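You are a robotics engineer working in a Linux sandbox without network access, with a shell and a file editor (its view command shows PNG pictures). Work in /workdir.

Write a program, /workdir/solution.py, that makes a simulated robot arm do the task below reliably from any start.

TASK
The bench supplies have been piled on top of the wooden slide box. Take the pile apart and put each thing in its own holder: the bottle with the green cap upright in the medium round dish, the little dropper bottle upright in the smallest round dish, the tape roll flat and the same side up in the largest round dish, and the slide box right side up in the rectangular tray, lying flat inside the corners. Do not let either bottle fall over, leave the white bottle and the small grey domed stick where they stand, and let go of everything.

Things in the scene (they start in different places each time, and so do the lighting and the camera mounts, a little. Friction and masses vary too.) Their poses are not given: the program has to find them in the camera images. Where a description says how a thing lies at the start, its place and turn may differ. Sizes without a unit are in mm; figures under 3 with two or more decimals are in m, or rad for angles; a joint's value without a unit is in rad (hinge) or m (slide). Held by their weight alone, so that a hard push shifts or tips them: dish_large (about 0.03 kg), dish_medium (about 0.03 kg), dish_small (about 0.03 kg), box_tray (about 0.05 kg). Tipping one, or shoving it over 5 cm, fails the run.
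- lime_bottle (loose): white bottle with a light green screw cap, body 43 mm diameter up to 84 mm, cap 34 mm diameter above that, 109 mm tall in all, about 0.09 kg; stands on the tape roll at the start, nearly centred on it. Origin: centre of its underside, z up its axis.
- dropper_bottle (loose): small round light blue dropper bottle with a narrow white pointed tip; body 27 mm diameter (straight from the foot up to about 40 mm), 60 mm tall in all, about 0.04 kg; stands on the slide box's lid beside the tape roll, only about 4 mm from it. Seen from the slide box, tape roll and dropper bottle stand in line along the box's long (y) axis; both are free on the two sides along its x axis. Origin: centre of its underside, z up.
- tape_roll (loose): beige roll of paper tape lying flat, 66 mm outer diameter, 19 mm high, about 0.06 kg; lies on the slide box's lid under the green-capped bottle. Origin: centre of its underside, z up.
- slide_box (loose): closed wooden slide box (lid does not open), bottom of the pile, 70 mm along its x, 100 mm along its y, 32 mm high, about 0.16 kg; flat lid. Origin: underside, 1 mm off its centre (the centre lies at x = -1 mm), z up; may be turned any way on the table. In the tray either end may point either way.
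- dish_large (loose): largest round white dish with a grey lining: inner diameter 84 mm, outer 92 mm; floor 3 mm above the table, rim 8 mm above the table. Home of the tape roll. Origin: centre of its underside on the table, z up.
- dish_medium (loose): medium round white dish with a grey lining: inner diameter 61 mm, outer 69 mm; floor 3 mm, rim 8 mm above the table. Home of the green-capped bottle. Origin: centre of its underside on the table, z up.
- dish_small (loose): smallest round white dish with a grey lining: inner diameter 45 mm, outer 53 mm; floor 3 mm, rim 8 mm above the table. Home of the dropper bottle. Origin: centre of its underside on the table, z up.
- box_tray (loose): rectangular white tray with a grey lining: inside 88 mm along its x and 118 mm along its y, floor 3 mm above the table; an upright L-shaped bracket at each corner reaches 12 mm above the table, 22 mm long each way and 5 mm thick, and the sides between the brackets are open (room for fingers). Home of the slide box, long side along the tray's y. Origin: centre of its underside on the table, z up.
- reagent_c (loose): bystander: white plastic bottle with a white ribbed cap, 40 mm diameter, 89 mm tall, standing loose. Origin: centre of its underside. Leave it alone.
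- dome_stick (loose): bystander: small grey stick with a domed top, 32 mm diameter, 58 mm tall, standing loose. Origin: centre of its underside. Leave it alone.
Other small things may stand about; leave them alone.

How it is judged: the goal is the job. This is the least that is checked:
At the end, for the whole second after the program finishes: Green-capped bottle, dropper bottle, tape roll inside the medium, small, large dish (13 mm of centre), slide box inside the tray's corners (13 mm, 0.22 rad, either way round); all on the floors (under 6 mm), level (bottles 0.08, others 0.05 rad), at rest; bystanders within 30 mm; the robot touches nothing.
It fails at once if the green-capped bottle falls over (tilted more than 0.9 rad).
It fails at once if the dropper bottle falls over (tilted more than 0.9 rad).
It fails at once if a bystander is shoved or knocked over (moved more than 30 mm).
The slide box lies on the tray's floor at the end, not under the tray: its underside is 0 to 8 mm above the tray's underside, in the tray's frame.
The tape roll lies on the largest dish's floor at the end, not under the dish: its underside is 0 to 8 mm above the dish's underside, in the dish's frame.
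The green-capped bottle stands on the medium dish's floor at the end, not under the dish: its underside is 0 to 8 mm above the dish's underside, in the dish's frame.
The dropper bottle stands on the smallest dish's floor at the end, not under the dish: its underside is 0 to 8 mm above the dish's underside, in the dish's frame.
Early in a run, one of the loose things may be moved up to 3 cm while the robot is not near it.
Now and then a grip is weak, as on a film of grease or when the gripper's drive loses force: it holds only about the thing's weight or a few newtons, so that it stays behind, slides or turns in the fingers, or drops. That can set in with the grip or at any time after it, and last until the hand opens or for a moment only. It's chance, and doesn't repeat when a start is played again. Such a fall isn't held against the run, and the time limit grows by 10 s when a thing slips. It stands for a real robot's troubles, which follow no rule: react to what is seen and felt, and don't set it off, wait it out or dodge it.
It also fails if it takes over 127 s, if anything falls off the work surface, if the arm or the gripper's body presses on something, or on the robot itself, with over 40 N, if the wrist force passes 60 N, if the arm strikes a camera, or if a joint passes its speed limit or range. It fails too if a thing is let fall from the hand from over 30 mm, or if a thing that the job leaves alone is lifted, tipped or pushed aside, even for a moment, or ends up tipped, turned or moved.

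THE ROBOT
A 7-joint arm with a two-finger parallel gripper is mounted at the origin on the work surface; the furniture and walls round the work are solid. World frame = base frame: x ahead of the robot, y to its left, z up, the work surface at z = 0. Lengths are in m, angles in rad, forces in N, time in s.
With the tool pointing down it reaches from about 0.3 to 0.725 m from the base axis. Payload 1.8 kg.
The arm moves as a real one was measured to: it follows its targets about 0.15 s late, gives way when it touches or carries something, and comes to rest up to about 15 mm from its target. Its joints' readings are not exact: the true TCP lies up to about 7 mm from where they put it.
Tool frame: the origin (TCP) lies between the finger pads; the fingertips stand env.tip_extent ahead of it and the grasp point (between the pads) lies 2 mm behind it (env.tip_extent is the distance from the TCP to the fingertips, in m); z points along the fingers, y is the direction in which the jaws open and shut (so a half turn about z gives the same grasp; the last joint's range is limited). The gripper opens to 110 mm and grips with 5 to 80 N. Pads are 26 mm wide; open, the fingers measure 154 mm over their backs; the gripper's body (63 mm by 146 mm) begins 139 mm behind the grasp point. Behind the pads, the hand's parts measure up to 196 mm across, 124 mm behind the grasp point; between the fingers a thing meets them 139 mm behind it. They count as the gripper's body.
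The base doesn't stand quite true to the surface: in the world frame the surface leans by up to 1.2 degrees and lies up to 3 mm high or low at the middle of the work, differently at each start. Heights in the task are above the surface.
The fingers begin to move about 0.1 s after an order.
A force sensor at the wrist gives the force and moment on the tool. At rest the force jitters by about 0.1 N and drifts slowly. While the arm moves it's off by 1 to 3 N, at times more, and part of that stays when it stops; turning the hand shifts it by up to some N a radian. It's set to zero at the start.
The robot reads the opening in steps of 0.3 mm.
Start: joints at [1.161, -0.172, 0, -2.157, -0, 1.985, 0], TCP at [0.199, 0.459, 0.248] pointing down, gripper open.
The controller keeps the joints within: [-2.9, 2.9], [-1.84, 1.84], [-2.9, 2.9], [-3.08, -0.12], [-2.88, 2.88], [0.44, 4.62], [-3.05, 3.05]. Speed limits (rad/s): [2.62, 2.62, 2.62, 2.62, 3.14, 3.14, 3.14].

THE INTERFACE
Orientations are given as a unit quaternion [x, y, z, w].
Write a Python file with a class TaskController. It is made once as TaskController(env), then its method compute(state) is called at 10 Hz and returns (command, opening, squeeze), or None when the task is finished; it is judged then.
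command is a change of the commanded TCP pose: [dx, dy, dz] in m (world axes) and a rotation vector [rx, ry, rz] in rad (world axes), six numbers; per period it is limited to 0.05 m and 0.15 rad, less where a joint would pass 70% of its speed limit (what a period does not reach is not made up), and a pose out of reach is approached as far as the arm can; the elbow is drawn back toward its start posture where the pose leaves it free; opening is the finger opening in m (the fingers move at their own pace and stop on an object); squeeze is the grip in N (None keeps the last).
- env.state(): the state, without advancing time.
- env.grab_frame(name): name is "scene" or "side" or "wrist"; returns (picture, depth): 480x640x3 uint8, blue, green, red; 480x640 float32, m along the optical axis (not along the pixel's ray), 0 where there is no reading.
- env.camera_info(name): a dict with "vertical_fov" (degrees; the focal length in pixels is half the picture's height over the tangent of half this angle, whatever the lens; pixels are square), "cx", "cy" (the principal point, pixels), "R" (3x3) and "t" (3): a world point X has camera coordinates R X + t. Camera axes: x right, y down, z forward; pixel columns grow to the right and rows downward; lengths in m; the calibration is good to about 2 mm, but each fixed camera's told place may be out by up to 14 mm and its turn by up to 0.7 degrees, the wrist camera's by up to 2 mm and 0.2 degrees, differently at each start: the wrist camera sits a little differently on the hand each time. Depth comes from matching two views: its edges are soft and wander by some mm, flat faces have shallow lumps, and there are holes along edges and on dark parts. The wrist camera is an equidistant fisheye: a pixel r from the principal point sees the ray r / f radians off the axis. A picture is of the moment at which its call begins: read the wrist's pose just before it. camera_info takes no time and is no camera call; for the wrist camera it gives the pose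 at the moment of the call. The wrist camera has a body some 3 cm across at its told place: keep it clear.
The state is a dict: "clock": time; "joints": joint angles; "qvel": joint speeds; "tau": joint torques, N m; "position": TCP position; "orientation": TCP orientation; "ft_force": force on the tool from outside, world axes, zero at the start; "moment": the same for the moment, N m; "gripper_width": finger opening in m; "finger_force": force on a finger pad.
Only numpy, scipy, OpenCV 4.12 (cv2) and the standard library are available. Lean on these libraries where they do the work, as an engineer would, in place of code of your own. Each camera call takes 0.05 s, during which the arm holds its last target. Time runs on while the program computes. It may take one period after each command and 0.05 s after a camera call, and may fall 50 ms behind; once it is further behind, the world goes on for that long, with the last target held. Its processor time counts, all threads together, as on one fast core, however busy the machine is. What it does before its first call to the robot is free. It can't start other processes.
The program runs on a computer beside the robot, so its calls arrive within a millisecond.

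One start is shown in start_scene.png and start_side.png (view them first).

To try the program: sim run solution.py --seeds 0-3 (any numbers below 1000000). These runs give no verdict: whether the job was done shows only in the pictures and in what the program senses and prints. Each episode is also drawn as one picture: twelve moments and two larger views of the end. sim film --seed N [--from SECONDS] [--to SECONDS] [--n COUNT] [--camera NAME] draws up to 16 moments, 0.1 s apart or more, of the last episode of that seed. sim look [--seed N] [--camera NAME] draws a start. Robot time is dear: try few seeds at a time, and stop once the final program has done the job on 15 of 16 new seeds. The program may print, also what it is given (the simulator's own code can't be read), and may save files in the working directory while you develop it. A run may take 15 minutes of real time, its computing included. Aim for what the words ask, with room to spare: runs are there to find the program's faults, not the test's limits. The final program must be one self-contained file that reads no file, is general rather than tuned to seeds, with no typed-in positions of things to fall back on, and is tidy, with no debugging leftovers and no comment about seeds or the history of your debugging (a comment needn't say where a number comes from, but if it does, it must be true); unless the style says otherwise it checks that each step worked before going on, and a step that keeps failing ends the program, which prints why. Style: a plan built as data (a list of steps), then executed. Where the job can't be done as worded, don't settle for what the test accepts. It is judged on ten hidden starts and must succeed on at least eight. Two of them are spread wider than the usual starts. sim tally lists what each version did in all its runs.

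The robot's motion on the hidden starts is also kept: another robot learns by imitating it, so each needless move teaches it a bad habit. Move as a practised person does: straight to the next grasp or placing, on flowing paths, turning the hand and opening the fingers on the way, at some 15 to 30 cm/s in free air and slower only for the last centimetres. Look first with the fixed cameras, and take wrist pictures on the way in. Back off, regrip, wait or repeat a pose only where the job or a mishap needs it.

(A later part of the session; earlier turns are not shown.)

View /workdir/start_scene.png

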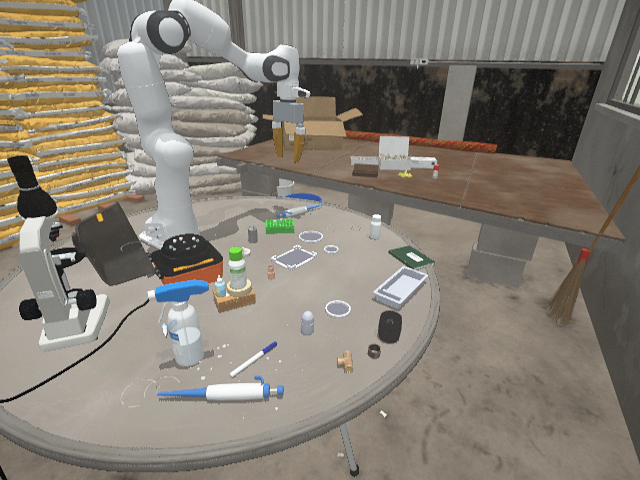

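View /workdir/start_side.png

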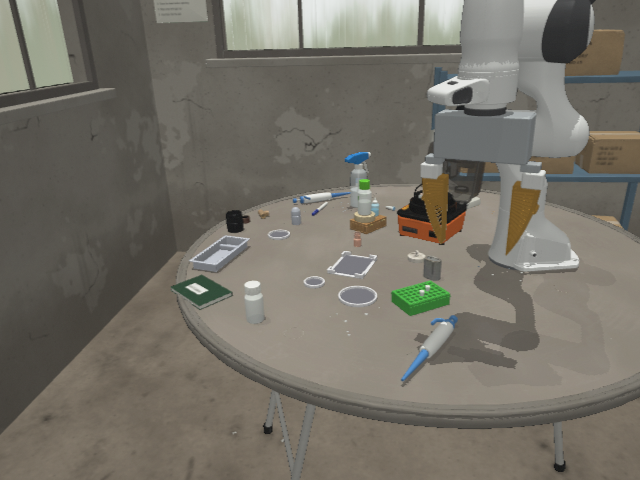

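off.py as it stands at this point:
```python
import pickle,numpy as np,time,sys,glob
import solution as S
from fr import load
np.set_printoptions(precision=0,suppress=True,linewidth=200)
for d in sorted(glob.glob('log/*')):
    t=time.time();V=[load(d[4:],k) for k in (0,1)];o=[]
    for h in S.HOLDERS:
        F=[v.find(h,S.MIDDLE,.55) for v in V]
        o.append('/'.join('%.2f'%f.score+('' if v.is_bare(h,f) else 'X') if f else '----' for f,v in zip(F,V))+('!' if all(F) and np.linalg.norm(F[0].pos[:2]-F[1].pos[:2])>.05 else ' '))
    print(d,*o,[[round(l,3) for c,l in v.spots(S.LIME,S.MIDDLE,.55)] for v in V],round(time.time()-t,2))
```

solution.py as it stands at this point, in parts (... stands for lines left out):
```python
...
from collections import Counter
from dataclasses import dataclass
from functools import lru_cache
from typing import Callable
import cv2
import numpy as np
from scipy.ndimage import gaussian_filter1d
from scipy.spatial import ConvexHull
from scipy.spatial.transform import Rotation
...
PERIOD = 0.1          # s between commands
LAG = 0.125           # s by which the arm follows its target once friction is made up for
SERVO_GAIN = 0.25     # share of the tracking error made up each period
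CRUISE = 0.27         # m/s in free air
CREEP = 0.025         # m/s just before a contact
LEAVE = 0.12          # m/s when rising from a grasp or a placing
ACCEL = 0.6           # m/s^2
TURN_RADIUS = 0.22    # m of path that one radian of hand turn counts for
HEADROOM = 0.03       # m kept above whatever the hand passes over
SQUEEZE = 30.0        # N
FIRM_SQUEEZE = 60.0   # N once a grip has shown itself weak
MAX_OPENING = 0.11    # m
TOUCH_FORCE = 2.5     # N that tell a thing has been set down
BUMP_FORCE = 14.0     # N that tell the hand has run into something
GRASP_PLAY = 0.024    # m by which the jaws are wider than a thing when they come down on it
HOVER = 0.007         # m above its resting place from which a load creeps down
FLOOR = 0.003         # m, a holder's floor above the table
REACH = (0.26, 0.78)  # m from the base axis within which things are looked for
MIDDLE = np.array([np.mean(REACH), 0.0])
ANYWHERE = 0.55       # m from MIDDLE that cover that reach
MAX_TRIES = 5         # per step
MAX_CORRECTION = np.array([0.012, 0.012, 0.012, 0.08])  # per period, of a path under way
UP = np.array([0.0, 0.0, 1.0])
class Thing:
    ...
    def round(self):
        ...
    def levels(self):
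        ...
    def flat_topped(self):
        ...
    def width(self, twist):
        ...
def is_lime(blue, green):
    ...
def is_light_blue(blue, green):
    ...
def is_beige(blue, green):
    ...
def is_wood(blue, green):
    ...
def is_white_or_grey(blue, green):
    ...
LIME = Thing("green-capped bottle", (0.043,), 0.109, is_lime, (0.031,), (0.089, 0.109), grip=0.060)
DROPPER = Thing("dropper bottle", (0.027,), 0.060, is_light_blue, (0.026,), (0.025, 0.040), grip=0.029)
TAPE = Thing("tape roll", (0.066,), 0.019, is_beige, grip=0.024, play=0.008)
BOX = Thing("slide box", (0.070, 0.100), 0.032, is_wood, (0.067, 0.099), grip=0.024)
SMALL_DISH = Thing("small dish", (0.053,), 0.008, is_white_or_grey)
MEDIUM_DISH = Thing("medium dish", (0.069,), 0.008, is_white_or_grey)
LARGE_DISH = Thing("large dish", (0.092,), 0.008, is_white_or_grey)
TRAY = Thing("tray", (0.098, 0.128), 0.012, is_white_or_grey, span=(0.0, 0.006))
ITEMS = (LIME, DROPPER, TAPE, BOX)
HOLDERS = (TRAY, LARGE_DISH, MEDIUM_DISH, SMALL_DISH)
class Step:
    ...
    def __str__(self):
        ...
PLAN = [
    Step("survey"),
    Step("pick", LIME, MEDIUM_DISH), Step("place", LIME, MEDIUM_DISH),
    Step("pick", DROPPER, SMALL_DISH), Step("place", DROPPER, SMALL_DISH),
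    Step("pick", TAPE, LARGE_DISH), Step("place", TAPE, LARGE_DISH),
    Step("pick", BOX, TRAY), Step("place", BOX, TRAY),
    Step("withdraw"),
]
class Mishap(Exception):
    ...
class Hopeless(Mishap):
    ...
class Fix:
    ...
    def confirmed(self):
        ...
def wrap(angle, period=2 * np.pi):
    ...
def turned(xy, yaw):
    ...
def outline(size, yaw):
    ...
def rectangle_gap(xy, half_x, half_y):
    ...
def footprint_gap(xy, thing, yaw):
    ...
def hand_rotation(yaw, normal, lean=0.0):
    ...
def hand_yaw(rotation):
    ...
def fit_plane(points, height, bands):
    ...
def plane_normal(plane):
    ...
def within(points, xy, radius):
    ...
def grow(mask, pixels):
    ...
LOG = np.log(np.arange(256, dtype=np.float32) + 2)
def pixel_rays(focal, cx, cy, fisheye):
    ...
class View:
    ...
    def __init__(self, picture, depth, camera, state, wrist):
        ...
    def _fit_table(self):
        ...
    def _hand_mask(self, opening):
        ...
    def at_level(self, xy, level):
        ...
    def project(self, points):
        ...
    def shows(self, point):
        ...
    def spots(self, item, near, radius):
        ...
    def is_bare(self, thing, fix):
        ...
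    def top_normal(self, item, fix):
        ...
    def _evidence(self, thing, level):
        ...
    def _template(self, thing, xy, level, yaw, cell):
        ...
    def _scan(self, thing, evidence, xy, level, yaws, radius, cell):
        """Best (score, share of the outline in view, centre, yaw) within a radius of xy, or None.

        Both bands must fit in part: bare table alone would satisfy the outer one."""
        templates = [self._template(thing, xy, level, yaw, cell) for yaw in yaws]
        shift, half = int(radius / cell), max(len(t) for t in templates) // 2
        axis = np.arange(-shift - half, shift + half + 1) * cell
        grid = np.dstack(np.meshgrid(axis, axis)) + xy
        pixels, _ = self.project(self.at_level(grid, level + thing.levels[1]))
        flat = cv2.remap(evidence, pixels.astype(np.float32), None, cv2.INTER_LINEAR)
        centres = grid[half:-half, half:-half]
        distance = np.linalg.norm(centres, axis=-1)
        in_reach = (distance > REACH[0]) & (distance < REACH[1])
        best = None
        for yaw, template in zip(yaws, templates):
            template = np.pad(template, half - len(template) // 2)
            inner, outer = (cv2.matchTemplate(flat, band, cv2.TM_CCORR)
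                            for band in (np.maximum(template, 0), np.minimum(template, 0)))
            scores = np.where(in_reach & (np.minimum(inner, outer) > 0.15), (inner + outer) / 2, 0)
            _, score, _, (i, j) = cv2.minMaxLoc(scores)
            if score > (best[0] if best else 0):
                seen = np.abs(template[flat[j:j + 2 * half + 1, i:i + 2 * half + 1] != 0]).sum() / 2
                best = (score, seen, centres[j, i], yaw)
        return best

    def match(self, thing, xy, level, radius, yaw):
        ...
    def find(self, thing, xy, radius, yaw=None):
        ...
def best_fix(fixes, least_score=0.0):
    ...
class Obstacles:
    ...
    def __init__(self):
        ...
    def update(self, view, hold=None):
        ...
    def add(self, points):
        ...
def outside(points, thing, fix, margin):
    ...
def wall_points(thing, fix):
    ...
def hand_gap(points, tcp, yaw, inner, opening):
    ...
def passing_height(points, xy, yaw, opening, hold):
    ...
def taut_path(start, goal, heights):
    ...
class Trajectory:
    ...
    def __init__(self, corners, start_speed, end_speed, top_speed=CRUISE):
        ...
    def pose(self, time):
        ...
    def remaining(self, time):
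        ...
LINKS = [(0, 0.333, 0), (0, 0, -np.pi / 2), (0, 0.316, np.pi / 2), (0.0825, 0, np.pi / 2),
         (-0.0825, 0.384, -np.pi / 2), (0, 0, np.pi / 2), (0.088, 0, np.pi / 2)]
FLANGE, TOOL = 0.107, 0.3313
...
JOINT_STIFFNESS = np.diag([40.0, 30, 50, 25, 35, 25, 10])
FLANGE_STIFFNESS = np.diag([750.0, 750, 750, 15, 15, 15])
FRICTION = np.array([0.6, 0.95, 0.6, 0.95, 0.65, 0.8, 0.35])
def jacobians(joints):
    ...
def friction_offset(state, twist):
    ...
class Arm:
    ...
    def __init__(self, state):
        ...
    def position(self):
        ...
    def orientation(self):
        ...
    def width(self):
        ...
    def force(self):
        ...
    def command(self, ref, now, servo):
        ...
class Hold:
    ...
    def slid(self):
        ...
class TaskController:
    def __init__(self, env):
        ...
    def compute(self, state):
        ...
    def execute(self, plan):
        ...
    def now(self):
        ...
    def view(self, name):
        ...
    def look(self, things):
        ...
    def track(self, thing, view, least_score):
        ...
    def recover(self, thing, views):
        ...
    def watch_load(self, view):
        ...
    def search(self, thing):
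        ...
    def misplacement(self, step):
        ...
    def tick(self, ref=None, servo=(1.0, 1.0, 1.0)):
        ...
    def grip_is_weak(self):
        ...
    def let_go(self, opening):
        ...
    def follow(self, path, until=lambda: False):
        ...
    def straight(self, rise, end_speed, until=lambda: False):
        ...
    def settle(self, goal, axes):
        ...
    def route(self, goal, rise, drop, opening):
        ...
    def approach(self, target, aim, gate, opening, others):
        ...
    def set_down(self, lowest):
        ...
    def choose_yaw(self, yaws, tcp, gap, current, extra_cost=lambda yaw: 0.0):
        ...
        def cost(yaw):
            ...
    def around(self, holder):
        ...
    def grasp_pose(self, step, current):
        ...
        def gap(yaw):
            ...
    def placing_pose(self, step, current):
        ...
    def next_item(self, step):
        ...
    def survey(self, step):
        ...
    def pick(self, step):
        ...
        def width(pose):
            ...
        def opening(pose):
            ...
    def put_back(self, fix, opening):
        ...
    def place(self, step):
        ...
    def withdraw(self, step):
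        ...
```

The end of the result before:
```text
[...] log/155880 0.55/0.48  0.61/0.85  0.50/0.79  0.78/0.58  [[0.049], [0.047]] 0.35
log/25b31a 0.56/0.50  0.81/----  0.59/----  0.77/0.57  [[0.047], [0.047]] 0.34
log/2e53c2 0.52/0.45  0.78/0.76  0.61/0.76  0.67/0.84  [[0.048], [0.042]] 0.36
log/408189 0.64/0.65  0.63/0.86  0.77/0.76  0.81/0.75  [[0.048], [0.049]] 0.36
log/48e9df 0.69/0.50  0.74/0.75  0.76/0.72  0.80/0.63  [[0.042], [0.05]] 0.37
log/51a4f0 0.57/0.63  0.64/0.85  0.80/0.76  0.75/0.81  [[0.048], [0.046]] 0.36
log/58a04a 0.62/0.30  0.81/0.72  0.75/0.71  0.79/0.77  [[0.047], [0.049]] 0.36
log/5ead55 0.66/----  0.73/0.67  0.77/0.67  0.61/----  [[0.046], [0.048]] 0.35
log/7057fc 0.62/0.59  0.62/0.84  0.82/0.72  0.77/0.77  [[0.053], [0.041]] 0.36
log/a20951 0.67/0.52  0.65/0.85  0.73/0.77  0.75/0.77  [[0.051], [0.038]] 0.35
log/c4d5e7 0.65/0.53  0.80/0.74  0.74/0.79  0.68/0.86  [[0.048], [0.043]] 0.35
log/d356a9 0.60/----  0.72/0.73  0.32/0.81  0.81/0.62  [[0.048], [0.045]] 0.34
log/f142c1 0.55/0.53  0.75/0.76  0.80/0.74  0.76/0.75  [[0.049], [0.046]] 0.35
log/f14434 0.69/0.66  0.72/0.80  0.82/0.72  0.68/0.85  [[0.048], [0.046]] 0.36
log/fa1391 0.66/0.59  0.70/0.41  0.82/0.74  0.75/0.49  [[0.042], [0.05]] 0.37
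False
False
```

```bash
cd /workdir; sed -i 's/(np.minimum(inner, outer) > 0.15)/(np.minimum(inner, outer) > least)/; s/^        best = None$/        best, least = None, 0.15 if radius < 0.1 else 0.0/' solution.py; python3 off.py | awk '{print $2,$3,$4,$5}' | tr '\n' ';'; echo; sed -n '1,140p;255,420p' solution.py
```

```bash
cd /workdir; sed -n '560,$p' solution.py; awk 'length>120{print FILENAME": "NR}' solution.py
```

```text
0.64/0.56 0.50/0.84 0.81/---- 0.85/0.68;0.55/0.48 0.61/0.85 0.50/0.79 0.78/0.58;0.56/0.50 0.81/---- 0.59/0.73 0.77/0.57;0.52/0.45 0.78/0.76 0.61/0.76 0.67/0.84;0.64/0.65 0.63/0.86 0.77/0.76 0.81/0.75;0.69/0.50 0.74/0.75 0.76/0.72 0.80/0.63;0.57/0.63 0.64/0.85 0.80/0.76 0.75/0.81;0.62/0.30 0.81/0.72 0.75/0.71 0.79/0.77;0.66/---- 0.73/0.67 0.77/0.67 0.61/0.69;0.62/0.59 0.62/0.84 0.82/0.72 0.77/0.77;0.67/0.52 0.65/0.85 0.73/0.77 0.75/0.77;0.65/0.53 0.80/0.74 0.74/0.79 0.68/0.86;0.60/---- 0.72/0.73 0.44X/0.81! 0.81/0.62;0.55/0.53 0.75/0.76 0.80/0.74 0.76/0.75;0.69/0.66 0.72/0.80 0.82/0.72 0.68/0.85;0.66/0.59 0.70/0.41 0.82/0.74 0.75/0.49;
"""Take the pile of bench supplies apart and put each thing in its own holder.

The fixed cameras give the rough layout; wrist pictures taken on the way in refine it.
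Things are found by matching their known outlines against colour ratios, which shadows
do not change.  PLAN lists the steps; each step is a generator of robot commands that
checks its own result and raises Mishap when it did not work.
"""
from collections import Counter
from dataclasses import dataclass
from functools import lru_cache
from typing import Callable

import cv2
import numpy as np
from scipy.ndimage import gaussian_filter1d
from scipy.spatial import ConvexHull
from scipy.spatial.transform import Rotation

cv2.setNumThreads(1)

PERIOD = 0.1          # s between commands
LAG = 0.125           # s by which the arm follows its target once friction is made up for
SERVO_GAIN = 0.25     # share of the tracking error made up each period
CRUISE = 0.27         # m/s in free air
CREEP = 0.025         # m/s just before a contact
LEAVE = 0.12          # m/s when rising from a grasp or a placing
ACCEL = 0.6           # m/s^2
TURN_RADIUS = 0.22    # m of path that one radian of hand turn counts for
HEADROOM = 0.03       # m kept above whatever the hand passes over
SQUEEZE = 30.0        # N
FIRM_SQUEEZE = 60.0   # N once a grip has shown itself weak
MAX_OPENING = 0.11    # m
TOUCH_FORCE = 2.5     # N that tell a thing has been set down
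BUMP_FORCE = 14.0     # N that tell the hand has run into something
GRASP_PLAY = 0.024    # m by which the jaws are wider than a thing when they come down on it
HOVER = 0.007         # m above its resting place from which a load creeps down
FLOOR = 0.003         # m, a holder's floor above the table
REACH = (0.26, 0.78)  # m from the base axis within which things are looked for
MIDDLE = np.array([np.mean(REACH), 0.0])
ANYWHERE = 0.55       # m from MIDDLE that cover that reach
MAX_TRIES = 5         # per step
MAX_CORRECTION = np.array([0.012, 0.012, 0.012, 0.08])  # per period, of a path under way
UP = np.array([0.0, 0.0, 1.0])


# ---------------------------------------------------------------- the things and the plan

@dataclass(frozen=True)
class Thing:
    """A thing's size, and the upright prism of one colour by which it is recognised."""
    name: str
    size: tuple             # footprint: (diameter,) or (short side, long side)
    height: float
    colour: Callable        # test on log(blue/red), log(green/red), both relative to the table
    mark: tuple = None      # the coloured prism's footprint, if not the whole size
    span: tuple = None      # its lowest and highest level, if not the whole height
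    grip: float = None      # TCP height above the underside when gripped; None for holders
    play: float = 0.016     # by how much the jaws are wider than it when they let go

    @property
    def round(self):
        return len(self.size) == 1

    @property
    def levels(self):
        return self.span or (0.0, self.height)

    @property
    def flat_topped(self):
        return self.levels[1] == self.height

    def width(self, twist):
        """Its size between the jaws when its long side is turned by twist from the hand's x."""
        return self.size[-1] if abs(np.sin(twist)) > 0.7 else self.size[0]


def is_lime(blue, green):
    return (green > 0.25) & (blue < -0.15)


def is_light_blue(blue, green):
    return (blue > 0.3) & (green > 0.17)


def is_beige(blue, green):
    return (blue > -0.3) & (blue < -0.08) & (green < 0.1)


def is_wood(blue, green):
    return (blue < -0.27) & (green < 0.0)


def is_white_or_grey(blue, green):
    return (blue > 0.06) & (blue < 0.4) & (green < 0.25)


LIME = Thing("green-capped bottle", (0.043,), 0.109, is_lime, (0.031,), (0.089, 0.109), grip=0.060)
DROPPER = Thing("dropper bottle", (0.027,), 0.060, is_light_blue, (0.026,), (0.025, 0.040), grip=0.029)
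TAPE = Thing("tape roll", (0.066,), 0.019, is_beige, grip=0.024, play=0.008)
BOX = Thing("slide box", (0.070, 0.100), 0.032, is_wood, (0.067, 0.099), grip=0.024)
SMALL_DISH = Thing("small dish", (0.053,), 0.008, is_white_or_grey)
MEDIUM_DISH = Thing("medium dish", (0.069,), 0.008, is_white_or_grey)
LARGE_DISH = Thing("large dish", (0.092,), 0.008, is_white_or_grey)
TRAY = Thing("tray", (0.098, 0.128), 0.012, is_white_or_grey, span=(0.0, 0.006))

ITEMS = (LIME, DROPPER, TAPE, BOX)
HOLDERS = (TRAY, LARGE_DISH, MEDIUM_DISH, SMALL_DISH)


@dataclass(frozen=True)
class Step:
    action: str
    item: Thing = None
    holder: Thing = None

    def __str__(self):
        return f"{self.action} the {self.item.name}" if self.item else self.action


PLAN = [
    Step("survey"),
    Step("pick", LIME, MEDIUM_DISH), Step("place", LIME, MEDIUM_DISH),
    Step("pick", DROPPER, SMALL_DISH), Step("place", DROPPER, SMALL_DISH),
    Step("pick", TAPE, LARGE_DISH), Step("place", TAPE, LARGE_DISH),
    Step("pick", BOX, TRAY), Step("place", BOX, TRAY),
    Step("withdraw"),
]


class Mishap(Exception):
    """A step did not work."""


class Hopeless(Mishap):
    """A step did not work, and trying it again would not help."""


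# ---------------------------------------------------------------- geometry

@dataclass
        self.blue -= np.median(self.blue[::6, ::6][table])
        self.green -= np.median(self.green[::6, ::6][table])
        self.hand = self._hand_mask(state["gripper_width"])

    def _fit_table(self):
        """The table as z = a x + b y + c."""
        p = self.points[::6, ::6][self.valid[::6, ::6]].astype(float)
        p = p[np.abs(p[:, 2]) < 0.06]
        p = within(p, self.tcp[:2], 0.3) if self.wrist else within(p, MIDDLE, 0.4)
        bands = (0.02, 0.01, 0.005, 0.003, 0.002 if self.wrist else 0.003)
        plane = fit_plane(p, np.median(p[:, 2]), bands) if len(p) else None
        if plane is None:
            raise Mishap("the table is not in view")
        return plane

    def _hand_mask(self, opening):
        to_tool = self.rotation.as_matrix().T
        x, y, z = cv2.split(cv2.transform(self.points, np.c_[to_tool, -to_tool @ self.tcp]))
        x, y = np.abs(x), np.abs(y)
        if not self.wrist:
            return grow(self.valid & (x < 0.06) & (y < 0.13) & (z < 0.05), 2)
        fingers = (x < 0.016) & (y > opening / 2 + 0.001) & (y < opening / 2 + 0.012 - 0.3 * z) & (z < 0.018)
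        body = (x < 0.04) & (y < 0.11) & (z < -0.095)
        return grow((self.valid & (fingers | body)) | ((self.blue < -0.85) & (self.green < 0)), 3)

    def at_level(self, xy, level):
        """The points at a height above the table."""
        return np.concatenate([xy, (xy @ self.plane[:2] + self.plane[2] + level)[..., None]], axis=-1)

    def project(self, points):
        """Pixels and depths of world points."""
        p = points @ self.R.T + self.t
        depth = np.maximum(p[..., 2], 1e-6)
        uv = p[..., :2] / depth[..., None]
        if self.wrist:
            r = np.maximum(np.linalg.norm(uv, axis=-1, keepdims=True), 1e-9)
            uv = uv * np.arctan(r) / r
        return uv * self.focal + self.centre, depth

    def shows(self, point):
        (u, v), _ = self.project(point)
        return 0 < u < 640 and 0 < v < 480

    def spots(self, item, near, radius):
        """Rough (centre, underside level) of the largest patches that may be the upright item."""
        mask = item.colour(self.blue, self.green) & self.valid & ~self.hand & (self.height > 0.01)
        mask = cv2.erode(mask.view(np.uint8), np.ones((3, 3), np.uint8))
        rows, cols = np.nonzero(mask)
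        inside = np.linalg.norm(self.points[rows, cols, :2] - near, axis=1) < radius
        mask[rows[~inside], cols[~inside]] = 0
        rows, cols = rows[inside], cols[inside]
        labels = cv2.connectedComponents(mask)[1][rows, cols]
        found = []
        for label, count in Counter(labels.tolist()).most_common(4):
            patch = rows[labels == label], cols[labels == label]
            level = float(np.percentile(self.height[patch], 80)) - item.levels[1]
            if count >= (40 if self.wrist else 8) and level > -self.tolerance:
                found.append((np.median(self.points[patch][:, :2], axis=0).astype(float), level))
        return found

    def is_bare(self, thing, fix):
        """Whether nothing tall stands on a thing's place."""
        tall = self.points[self.valid & (self.height > 0.04)][:, :2] - fix.pos[:2]
        return np.count_nonzero(footprint_gap(tall, thing, fix.yaw) < 0.008) < 25

    def top_normal(self, item, fix):
        """The normal of an item's flat top, or None."""
        top = fix.pos + self.normal * item.height
        p = self.points[::2, ::2][(item.colour(self.blue, self.green) & self.valid & ~self.hand)[::2, ::2]] - top
        p = p[(footprint_gap(p[:, :2], item, fix.yaw) < -0.005) & (np.abs(p[:, 2]) < 0.03)]
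        plane = fit_plane(p, 0.0, (0.004, 0.003, 0.002, 0.001, 0.001))
        return None if plane is None else plane_normal(plane)

    def _evidence(self, thing, level):
        """Per pixel: +1 for the thing's colour, -1 for anything else, 0 where the view is blocked."""
        low, high = level + np.array(thing.levels)
        coloured = thing.colour(self.blue, self.green) & ~(self.valid & (self.height < low - self.tolerance))
        evidence = np.where(coloured, np.float32(1), np.float32(-1))
        in_front = self.valid & (self.height > high + self.tolerance + 0.004)
        evidence[grow(in_front, 3 if self.wrist else 1) | self.hand] = 0
        return evidence

    def _template(self, thing, xy, level, yaw, cell):
        """The silhouette on the plane of the prism's top: a band of +1 inside and -1 outside."""
        low, high = level + np.array(thing.levels)
        top = outline(np.array(thing.mark or thing.size) - cell, yaw)  # drawing adds half a cell all round
        eye_height = self.eye[2] - self.at_level(xy, 0.0)[2]
        foot = top + (self.eye[:2] - xy - top) * (high - low) / (eye_height - low)
        corners = np.vstack([top, foot]) / cell
        band = int(round((0.004 if thing.grip else 0.007) / cell)) or 1
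        half = int(np.abs(corners).max()) + band + 2
        shape = np.zeros((2 * half + 1,) * 2, np.uint8)
        hull = cv2.convexHull(np.round((corners + half) * 16).astype(np.int32))
        cv2.fillConvexPoly(shape, hull, 1, shift=4)
        disc = cv2.getStructuringElement(cv2.MORPH_ELLIPSE, (2 * band + 1,) * 2)
        inner, outer = shape - cv2.erode(shape, disc), cv2.dilate(shape, disc) - shape
        return (inner / inner.sum() - outer / outer.sum()).astype(np.float32)

    def _scan(self, thing, evidence, xy, level, yaws, radius, cell):
        """Best (score, share of the outline in view, centre, yaw) within a radius of xy, or None.

        Both bands must fit in part: bare table alone would satisfy the outer one."""
        templates = [self._template(thing, xy, level, yaw, cell) for yaw in yaws]
        shift, half = int(radius / cell), max(len(t) for t in templates) // 2
        axis = np.arange(-shift - half, shift + half + 1) * cell
        grid = np.dstack(np.meshgrid(axis, axis)) + xy
        pixels, _ = self.project(self.at_level(grid, level + thing.levels[1]))
        flat = cv2.remap(evidence, pixels.astype(np.float32), None, cv2.INTER_LINEAR)
        centres = grid[half:-half, half:-half]
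        distance = np.linalg.norm(centres, axis=-1)
        in_reach = (distance > REACH[0]) & (distance < REACH[1])
        best, least = None, 0.15 if radius < 0.1 else 0.0
        for yaw, template in zip(yaws, templates):
            template = np.pad(template, half - len(template) // 2)
            inner, outer = (cv2.matchTemplate(flat, band, cv2.TM_CCORR)
                            for band in (np.maximum(template, 0), np.minimum(template, 0)))
            scores = np.where(in_reach & (np.minimum(inner, outer) > least), (inner + outer) / 2, 0)
            _, score, _, (i, j) = cv2.minMaxLoc(scores)
            if score > (best[0] if best else 0):
                seen = np.abs(template[flat[j:j + 2 * half + 1, i:i + 2 * half + 1] != 0]).sum() / 2
                best = (score, seen, centres[j, i], yaw)
        return best

    def match(self, thing, xy, level, radius, yaw):
        """Find a thing's outline within a radius of xy; None unless enough of it shows and fits."""
        evidence = self._evidence(thing, level)
        yaws = np.radians(np.arange(0, 180, 9)) if yaw is None else yaw + np.radians(np.arange(-18, 19, 9))
        for cell in (0.003 if radius > 0.1 else 0.002, 0.001):
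            best = self._scan(thing, evidence, xy, level, [0.0] if thing.round else yaws, radius, cell)
            if not best:
                return None
            score, seen, xy, yaw = best
            radius, yaws = 0.005, yaw + np.radians(np.arange(-6, 7, 1.5))
        if seen < 0.28 or score < (0.6 if self.wrist else 0.5) * seen:
            return None
        pos = self.at_level(xy, level + thing.levels[1]) - self.normal * thing.levels[1]
        return Fix(pos, yaw, level, score, self.time if self.wrist else -np.inf)

    def find(self, thing, xy, radius, yaw=None):
        """A holder on the table, or an upright item at any height, near xy and (if given) near yaw."""
        if thing.grip is None:
            return self.match(thing, xy, 0.0, radius, yaw)
        half = thing.size[-1] / 2
        return best_fix(self.match(thing, centre, level, half + 0.005, yaw)
                        for centre, level in self.spots(thing, xy, radius + half))


def best_fix(fixes, least_score=0.0):
    return max((f for f in fixes if f and f.score > least_score), key=lambda f: f.score, default=None)


class Obstacles:
    """Points of everything that stands up from the table, kept current by the wrist pictures."""

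    def __init__(self):
        self.points = np.zeros((0, 3))

    def update(self, view, hold=None):
        """Forget what the view sees through and add what it shows, the hand and its load apart."""
        depth = np.where(view.valid, view.depth, np.float32(0))
        kernel = np.ones((3, 3), np.uint8)
        nearest, farthest = cv2.erode(depth, kernel), cv2.dilate(depth, kernel)
        if view.wrist and len(self.points):
            pixels, distance = view.project(self.points)
            u, v = np.round(np.clip(pixels, -1, 1000)).astype(int).T
            inside = (u >= 0) & (u < 640) & (v >= 0) & (v < 480)
```

```text
    return tool @ np.linalg.solve(stiffness, FRICTION * np.clip(speeds / 0.015, -1, 1))


class Arm:
    """Keeps the measured pose on a reference pose (x, y, z, yaw), square to the table."""

    def __init__(self, state):
        self.state = state
        self.rotation = Rotation.from_quat(state["orientation"])
        self.ref = np.r_[state["position"], hand_yaw(self.rotation)]
        self.normal, self.table_normal = UP, UP
        self.lean, self.wanted_lean = 0.0, 0.0
        self.history = [(state["clock"], self.ref)]
        self.speed = 0.0
        self.pace, self.offset = np.zeros(6), np.zeros(6)
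        self.opening = state["gripper_width"]
        self.squeeze = SQUEEZE

    @property
    def position(self):
        return self.state["position"]

    @property
    def orientation(self):
        return Rotation.from_quat(self.state["orientation"])

    @property
    def width(self):
        return self.state["gripper_width"]

    @property
    def force(self):
        return self.state["ft_force"]

    def command(self, ref, now, servo):
        """The command that moves the reference on to ref; servo weighs the feedback along x, y, z."""
        times, refs = zip(*self.history)
        due = np.array([np.interp(self.state["clock"] - LAG, times, c) for c in np.array(refs).T])
        twist = hand_rotation(due[3], self.normal, self.lean) * self.orientation.inv()
        error = np.r_[np.clip(due[:3] - self.position, -0.01, 0.01) * servo,
                      np.clip(twist.as_rotvec(), -0.03, 0.03) * max(servo)]

        self.normal = self.normal + 0.3 * (self.table_normal - self.normal)
        self.lean += np.clip(0.5 * (self.wanted_lean - self.lean), -0.06, 0.06)
        rotation = hand_rotation(ref[3], self.normal, self.lean)
        step = np.r_[ref[:3] - self.ref[:3], (rotation * self.rotation.inv()).as_rotvec()]
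        offset = friction_offset(self.state, step / PERIOD + 2.5 * error)
        # Along an axis on which the arm is moving fast the error is mostly lag, so it is trusted less.
        self.pace = np.maximum(np.abs(step) / PERIOD / np.repeat([0.07, 0.3], 3), 0.5 * self.pace)
        command = step + offset - self.offset + SERVO_GAIN / (1 + self.pace ** 2) * error

        self.speed = np.linalg.norm(step[:3]) / PERIOD
        self.history = self.history[-8:] + [(now, self.ref), (now + PERIOD - 1e-3, ref)]
        self.ref, self.rotation, self.offset = ref, rotation, offset
        return command, self.opening, self.squeeze


# ---------------------------------------------------------------- the task

@dataclass
class Hold:
    """An item in the hand."""
    item: Thing
    offset: np.ndarray      # its underside's centre in the tool frame
    up: np.ndarray          # its axis in the tool frame
    twist: float            # its yaw less the hand's
    width: float            # the jaws' opening at the last look
    first_hang: float       # how far below the TCP its underside was when gripped

    @property
    def slid(self):
        return self.offset[2] - self.first_hang


class TaskController:
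    def __init__(self, env):
        self.env = env
        self.arm = Arm(env.state())
        self.obstacles = Obstacles()
        self.seen = {}          # thing -> its latest Fix
        self.lost = set()       # things that have to be searched for
        self.stowed = set()
        self.hold = None
        self.program = self.execute(PLAN)

    def compute(self, state):
        self.arm.state = state
        return next(self.program, None)

    def execute(self, plan):
        """Run the steps in order; after a mishap go back to the step that mends it."""
        tries, index = Counter(), 0
        while index < len(plan):
            step = plan[index]
            try:
                if step.item not in self.stowed:
                    yield from getattr(self, step.action)(step)
                index += 1
            except Mishap as mishap:
                tries[step] += 1
                print(f"{self.now:.1f} s, {step}: {mishap}")
                if tries[step] >= MAX_TRIES or isinstance(mishap, Hopeless):
                    print(f"Giving up on '{step}' after {tries[step]} failure(s): {mishap}")
                    return
                if step.action == "place" and not self.hold:
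                    index = plan.index(Step("pick", step.item, step.holder))
        print("Everything is in its holder.")

    @property
    def now(self):
        return self.env.state()["clock"]

    # ------------------------------------------------------------ looking

    def view(self, name):
        camera, state = self.env.camera_info(name), self.env.state()
        return View(*self.env.grab_frame(name), camera, state, name == "wrist")

    def look(self, things):
        """Take a wrist picture; update the load, the obstacles and the things given."""
        view = self.view("wrist")
        self.arm.table_normal = view.normal
        if self.hold:
            self.watch_load(view)
        self.obstacles.update(view, self.hold)
        waiting = [s.holder for s in PLAN if s.action == "place" and s.item not in self.stowed]
        for thing in dict.fromkeys(things + waiting):
            if thing not in self.lost:
                self.track(thing, view, 0.0 if thing in things else 0.55)
            elif thing in things:
                self.recover(thing, [view])
        return view

    def track(self, thing, view, least_score):
        """Update a thing's fix.  A part of a rectangle fits two ways, so a known yaw is relied on."""
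        last = self.seen[thing]
        if not view.shows(last.pos + UP * thing.height):
            return
        yaw = last.yaw
        if thing.grip and not thing.round and not last.confirmed:
            yaw, least_score = None, 0.42
        fix = view.find(thing, last.pos[:2], 0.08 if thing.grip else 0.06, yaw)
        self.seen[thing] = best_fix([fix], least_score) or last

    def recover(self, thing, views):
        """Look for a lost thing all over the views; only a good match will do."""
        near = self.seen[thing].pos[:2] if thing.grip else MIDDLE
        fixes = [view.find(thing, near, ANYWHERE) for view in views]
        fixes = [f for f, view in zip(fixes, views) if f and (thing.grip or view.wrist or view.is_bare(thing, f))]
        fix = best_fix(fixes, 0.46)
        if fix:
            agreeing = [f.pos for f in fixes if np.linalg.norm(f.pos[:2] - fix.pos[:2]) < 0.05]
            fix.pos = np.mean(agreeing, axis=0)
            if not fix.confirmed:
                fix.pos[2] = fix.level
            self.seen[thing] = fix
            self.lost.discard(thing)

    def watch_load(self, view):
        """Measure how the item sits in the hand, and lean the hand if it has turned in the fingers."""
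        hold, yaw, to_tool = self.hold, hand_yaw(view.rotation), view.rotation.inv()
        hold.width = self.arm.width
        expected = view.tcp + view.rotation.apply(hold.offset + hold.up * hold.item.levels[1])
        fix = view.find(hold.item, expected[:2], 0.025, yaw + hold.twist)
        if not fix:
            return
        normal = view.top_normal(hold.item, fix) if hold.item.flat_topped else None
        if normal is not None and abs(to_tool.apply(normal)[0] - hold.up[0]) > 0.06:
            lean = np.clip(np.arcsin(to_tool.apply(normal)[0]), -0.45, 0.45)
            hold.up, self.arm.wanted_lean = np.array([np.sin(lean), 0, -np.cos(lean)]), lean
        top = hold.item.levels[1]
        hold.offset = to_tool.apply(fix.pos + view.normal * top - view.tcp) - hold.up * top
        if not hold.item.round:
            hold.twist += wrap(fix.yaw - yaw - hold.twist, np.pi)

    def search(self, thing):
        """Find a lost thing: from here, with the fixed cameras, then from above the work."""
        self.look([thing])
        if thing in self.lost:
            self.recover(thing, [self.view("scene"), self.view("side")])
        here = np.arctan2(self.arm.ref[1], self.arm.ref[0])
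        vantages = [np.r_[self.arm.ref[:2], 0.2, self.arm.ref[3]]] if thing.grip else []
        vantages += [np.r_[turned(MIDDLE - (0.04, 0), bearing), 0.27, bearing]
                     for bearing in sorted((-0.4, 0.15, 0.7), key=lambda b: abs(b - here))]
        for vantage in vantages:
            if thing not in self.lost:
                return
            yield from self.follow(self.route(vantage, 0.0, 0.0, self.arm.opening))
            self.look([thing])
        if thing in self.lost:
            raise Hopeless(f"the {thing.name} is nowhere to be seen" + (" upright" if thing.grip else ""))

    def misplacement(self, step):
        """What is wrong with the item's place in its holder, or None."""
        fix, home = self.seen[step.item], self.seen.get(step.holder)
        if not home or not fix.confirmed:
            return "it cannot be seen in its holder"
        off = np.linalg.norm(fix.pos[:2] - home.pos[:2])
        askew = 0.0 if step.item.round else abs(wrap(fix.yaw - home.yaw, np.pi))
        if off > 0.008 or askew > 0.12 or abs(fix.level - FLOOR) > 0.003:
            return (f"it is {off * 1000:.0f} mm off centre, {askew:.2f} rad askew "
                    f"and {fix.level * 1000:.0f} mm above the table")
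        return None

    # ------------------------------------------------------------ moving

    def tick(self, ref=None, servo=(1.0, 1.0, 1.0)):
        """One period of motion, keeping an eye on the grip."""
        arm = self.arm
        yield arm.command(arm.ref if ref is None else ref, self.now, servo)
        if not self.hold:
            return
        item = self.hold.item
        if arm.width < 0.003:
            self.seen[item] = Fix(arm.position * (1, 1, 0))
            self.lost.add(item)
            yield from self.let_go(item.size[0] + 0.03)
            yield from self.straight(0.04, CREEP)
            raise Mishap("it slipped out of the fingers")
        if self.grip_is_weak():
            arm.squeeze = FIRM_SQUEEZE

    def grip_is_weak(self):
        return self.arm.state["finger_force"] < 0.7 * SQUEEZE or self.hold.slid > 0.004

    def let_go(self, opening):
        arm = self.arm
        self.hold, arm.opening, arm.squeeze = None, min(opening, MAX_OPENING), SQUEEZE
        for _ in range(8):
            yield from self.tick(servo=(0, 0, 0))
            if arm.width > arm.opening - 0.004:
                break
        arm.wanted_lean = 0.0

    def follow(self, path, until=lambda: False):
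        for time in np.arange(PERIOD, path.duration + 1e-6, PERIOD):
            if until():
                break
            yield from self.tick(path.pose(time))

    def straight(self, rise, end_speed, until=lambda: False):
        """Move along the table's normal."""
        goal = self.arm.ref + np.r_[self.arm.normal * rise, 0]
        yield from self.follow(Trajectory(np.array([self.arm.ref, goal]), 0.0, end_speed, 0.18), until)

    def settle(self, goal, axes):
        for _ in range(6):
            if np.linalg.norm((goal[:3] - self.arm.position) * axes) < 0.003:
                break
            yield from self.tick(goal)

    def route(self, goal, rise, drop, opening):
        """A trajectory over the obstacles that rises at least by rise and ends with a drop."""
        start = self.arm.ref
        span = np.linalg.norm(goal[:2] - start[:2])
        if span < 0.006 and abs(goal[3] - start[3]) < 0.1:
            return Trajectory(np.array([start, goal]), 0.0, CREEP)
        points = within(self.obstacles.points, (start[:2] + goal[:2]) / 2, span / 2 + 0.15)
        poses = np.linspace(start, goal, 8 + int(span / 0.02))
        heights = np.array([passing_height(points, p[:2], p[3], opening, self.hold) for p in poses])
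        heights[0] = max(heights[0], start[2] + rise)
        heights[-1] = max(heights[-1], goal[2] + drop)
        return Trajectory(taut_path(start, goal, heights), self.arm.speed, CREEP)

    def approach(self, target, aim, gate, opening, others):
        """Travel to the pose that aim gives, looking on the way and following what is seen.

        The last stretch, of length gate, is entered only once the wrist camera has seen the target."""
        arm, began = self.arm, self.now
        goal = planned = aim(None)
        drop, widest = gate + 0.035, max(opening(goal), arm.opening)
        path = self.route(planned, 0.02 if arm.speed > 0.05 else 0.0, drop, widest)
        correction, rest_force = np.zeros(4), arm.force
        time, since_look, waited = 0.0, 0 if path.remaining(0) > drop else 3, 0
        while time < path.duration - 1e-6:
            left = path.remaining(time)
            since_look += 1
            unseen = self.seen[target].time < began
            pause = 2 if unseen and left < drop + 0.05 else 3
            due = since_look >= pause and (left > gate - 0.01 or unseen) and (left < 0.42 or self.hold)
            if due or (self.hold and abs(arm.width - self.hold.width) > 0.003):
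                self.look([target] + others)
                goal, since_look = aim(goal[3]), 0
                if np.linalg.norm((goal - planned) / (0.02, 0.02, 0.012, 0.2)) > 1 and (left > 0.1 or waited):
                    planned, correction, time = goal, np.zeros(4), 0.0
                    path = self.route(planned, 0.0, np.clip(arm.ref[2] - goal[2], gate, drop), widest)
            error = goal - planned - correction
            correction = correction + np.clip(0.6 * error, -MAX_CORRECTION, MAX_CORRECTION)

            seen = self.seen[target].time >= began or (self.hold and waited > 4 and self.seen[target].confirmed)
            if path.remaining(time + PERIOD) > gate or (seen and np.linalg.norm(error * (1, 1, 0, 0.05)) < 0.006):
                time += PERIOD
            elif (waited := waited + 1) > 12:
                self.lost.add(target)
                raise Mishap(f"the {target.name} is not where it was expected")
            if not self.hold and (time > 0.4 or left < gate + 0.05):
                arm.opening = opening(goal)
            yield from self.tick(path.pose(time) + correction)
            if np.linalg.norm(arm.force - rest_force) > BUMP_FORCE:
                yield from self.straight(0.05, CREEP)
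                raise Mishap("the hand ran into something")
            rest_force = 0.8 * rest_force + 0.2 * arm.force
        return goal

    def set_down(self, lowest):
        """Creep down until the load is felt to rest, or until the TCP is at the height lowest.

        In a weak grip the load slides up the fingers without being felt; hence the limit."""
        arm, forces = self.arm, [self.arm.force[2]]
        while arm.ref[2] > lowest - 0.008 and arm.position[2] > lowest + CREEP * PERIOD / 2:
            yield from self.tick(arm.ref - np.r_[arm.normal * CREEP * PERIOD, 0], servo=(1, 1, 0))
            if arm.force[2] - np.median(forces) > TOUCH_FORCE:
                break
            forces.append(arm.force[2])
        yield from self.tick(np.r_[arm.ref[:2], max(arm.position[2] - 0.001, lowest), arm.ref[3]], servo=(0, 0, 0))

    # ------------------------------------------------------------ choosing grasps

    def choose_yaw(self, yaws, tcp, gap, current, extra_cost=lambda yaw: 0.0):
        """The hand's yaw that best trades room for the fingers against turning.

        A yaw chosen before (current) is kept unless it has turned out to be cramped."""
        bearing = np.arctan2(tcp[1], tcp[0])
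        reference = self.arm.ref[3] if current is None else current
        if yaws is None:
            yaws = reference + np.radians(np.arange(0, 360, 10))
        gaps = {yaw: gap(yaw) for yaw in bearing + wrap(yaws - bearing) if abs(yaw - bearing) < 2.4}

        def cost(yaw):
            cramped = max(0.0, 0.02 - gaps[yaw]) / 0.005 + max(0.0, 0.004 - gaps[yaw]) / 0.001
            return cramped + abs(yaw - reference) + max(0.0, abs(yaw - bearing) - 1.2) + extra_cost(yaw)

        best, same = min(gaps, key=cost), min(gaps, key=lambda yaw: abs(yaw - reference))
        keep = current is not None and gaps[same] > min(0.007, gaps[best] - 0.003)
        return same if keep else best

    def around(self, holder):
        """The obstacles that stand near a holder."""
        home = self.seen[holder]
        return outside(within(self.obstacles.points, home.pos[:2], 0.17), holder, home, 0.004)

    def grasp_pose(self, step, current):
        item, fix, home = step.item, self.seen[step.item], self.seen.get(step.holder)
        tcp = fix.pos + self.arm.table_normal * item.grip
        rims = [wall_points(h, self.seen[h]) for h in HOLDERS if h.round and h in self.seen]
        points = outside(self.obstacles.points, item, fix, 0.15 * item.size[0] if fix.confirmed else 0.03)
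        near = within(np.vstack([points] + rims), tcp[:2], 0.17)
        near_home = outside(self.around(step.holder), item, fix, 0.01) if home else None

        def gap(yaw):
            width = item.width(fix.yaw - yaw)
            room = hand_gap(near, tcp, yaw, width + 0.012, min(width + GRASP_PLAY, MAX_OPENING))
            if home and not item.round:
                there = home.pos + UP * (FLOOR + item.grip)
                room = min(room, hand_gap(near_home, there, yaw - fix.yaw + home.yaw,
                                          width, min(width + item.play, MAX_OPENING)))
            return room

        yaws = None if item.round else fix.yaw + np.arange(4) * np.pi / 2
        lengthwise = lambda yaw: 3.5 * (item.width(fix.yaw - yaw) > item.size[0])
        return np.r_[tcp, self.choose_yaw(yaws, tcp, gap, current, lengthwise)]

    def placing_pose(self, step, current):
        """The pose that holds the load HOVER above its holder's floor."""
        hold, home, normal = self.hold, self.seen[step.holder], self.arm.table_normal
        rest = home.pos + normal * FLOOR
        tcp, width = rest + UP * hold.offset[2], step.item.width(hold.twist)
        opening = min(width + step.item.play, MAX_OPENING)
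        near = self.around(step.holder)
        yaws = None if step.item.round else home.yaw - hold.twist + np.array([0, np.pi])
        yaw = self.choose_yaw(yaws, tcp, lambda y: hand_gap(near, tcp, y, width, opening), current)
        return np.r_[rest + normal * HOVER - hand_rotation(yaw, normal, self.arm.wanted_lean).apply(hold.offset), yaw]

    def next_item(self, step):
        return [item for item in ITEMS if item is not step.item and item not in self.stowed][:1]

    # ------------------------------------------------------------ the steps

    def survey(self, step):
        """Find the holders and the pile with the fixed cameras."""
        views = [self.view("scene"), self.view("side")]
        self.lost.update(HOLDERS)
        for holder in HOLDERS:
            self.recover(holder, views)
        on_pile = BOX.height + TAPE.height
        caps = [next((c for c, level in view.spots(LIME, MIDDLE, ANYWHERE) if abs(level - on_pile) < 0.03), None)
                for view in views]
        if all(cap is None for cap in caps):
            yield from self.tick()
            raise Mishap(f"the {LIME.name} is not in sight")
        xy = np.mean([cap for cap in caps if cap is not None], axis=0)
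        for item, level in ((BOX, 0.0), (TAPE, BOX.height), (DROPPER, BOX.height), (LIME, on_pile)):
            self.seen[item] = Fix(np.r_[xy, level], level=level)
        for view, cap in zip(views, caps):
            self.obstacles.update(view)
            for centre, _ in view.spots(DROPPER, cap, 0.08)[:1] if cap is not None else []:
                self.seen[DROPPER].pos[:2] = xy + centre - cap

    def pick(self, step):
        item, arm = step.item, self.arm
        if item in self.lost:
            yield from self.search(item)
            if not self.misplacement(step):
                self.stowed.add(item)
                return

        def width(pose):
            return item.width(self.seen[item].yaw - pose[3])

        def opening(pose):
            return min(width(pose) + GRASP_PLAY, MAX_OPENING)

        gate = item.height - item.grip + self.env.tip_extent + 0.01
        goal = yield from self.approach(item, lambda yaw: self.grasp_pose(step, yaw), gate, opening,
                                        [step.holder] + self.next_item(step))
        yield from self.settle(goal, (1, 1, 1))

        arm.opening = width(goal) + 0.004
        yield from self.tick(goal)
        arm.opening = 0.0
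        for _ in range(8):
            before = arm.width
            yield from self.tick(goal, servo=(0, 0, 0))
            if abs(before - arm.width) < 0.001 and arm.state["finger_force"] > 0.5:
                break
        closed = arm.width
        if not -0.008 < closed - width(goal) < 0.004:
            yield from self.let_go(opening(goal))
            raise Mishap(f"the fingers closed to {closed * 1000:.0f} mm")

        fix, to_tool = self.seen[item], arm.orientation.inv()
        offset = to_tool.apply(fix.pos - arm.position) * (1, 0, 1)
        twist = 0.0 if item.round else wrap(fix.yaw - goal[3], np.pi)
        self.hold = Hold(item, offset, to_tool.apply(arm.table_normal), twist, closed, offset[2])
        self.obstacles.points = outside(self.obstacles.points, item, fix, 0.008)
        yield from self.straight(0.04, LEAVE, until=self.grip_is_weak)
        if not self.grip_is_weak():
            self.look([])
        if self.grip_is_weak():
            yield from self.put_back(fix, opening(goal))
            raise Mishap("the grip was weak")

    def put_back(self, fix, opening):
        """Set the load down again where it has just been lifted from, and let go."""
        arm, item = self.arm, self.hold.item
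        if arm.ref[2] > fix.pos[2] + self.hold.first_hang + 0.007:
            yield from self.tick()
            yield from self.tick()
            self.look([])
            resting = fix.pos[2] + self.hold.offset[2]
            if arm.ref[2] > resting + HOVER + 0.002:
                yield from self.straight(resting + HOVER - arm.ref[2], CREEP)
            yield from self.set_down(resting - 0.001)
        yield from self.let_go(opening)
        self.obstacles.add(wall_points(item, fix))

    def place(self, step):
        item, holder = step.item, step.holder
        if holder in self.lost:
            yield from self.search(holder)
        opening = item.width(self.hold.twist) + item.play
        goal = yield from self.approach(holder, lambda yaw: self.placing_pose(step, yaw), 0.025,
                                        lambda pose: opening, self.next_item(step))
        yield from self.settle(goal, (1, 1, 0))
        home = self.seen[holder]
        tips_on_rim = home.pos[2] + (holder.height if holder.round else FLOOR) + self.env.tip_extent
        yield from self.set_down(max(goal[2] - HOVER - 0.002, tips_on_rim + 0.001))
        yield from self.let_go(opening)

        self.seen[item] = Fix(home.pos + UP * FLOOR, home.yaw, FLOOR)
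        yield from self.straight(0.03, LEAVE)
        self.look([item, holder])
        self.obstacles.add(wall_points(item, self.seen[item]))
        if fault := self.misplacement(step):
            self.lost.add(item)
            yield from self.straight(0.03, CREEP)
            raise Mishap(fault)
        self.stowed.add(item)

    def withdraw(self, step):
        yield from self.follow(Trajectory(self.arm.ref + np.outer([0, 0.05], np.r_[UP, 0]), self.arm.speed, CREEP))
```

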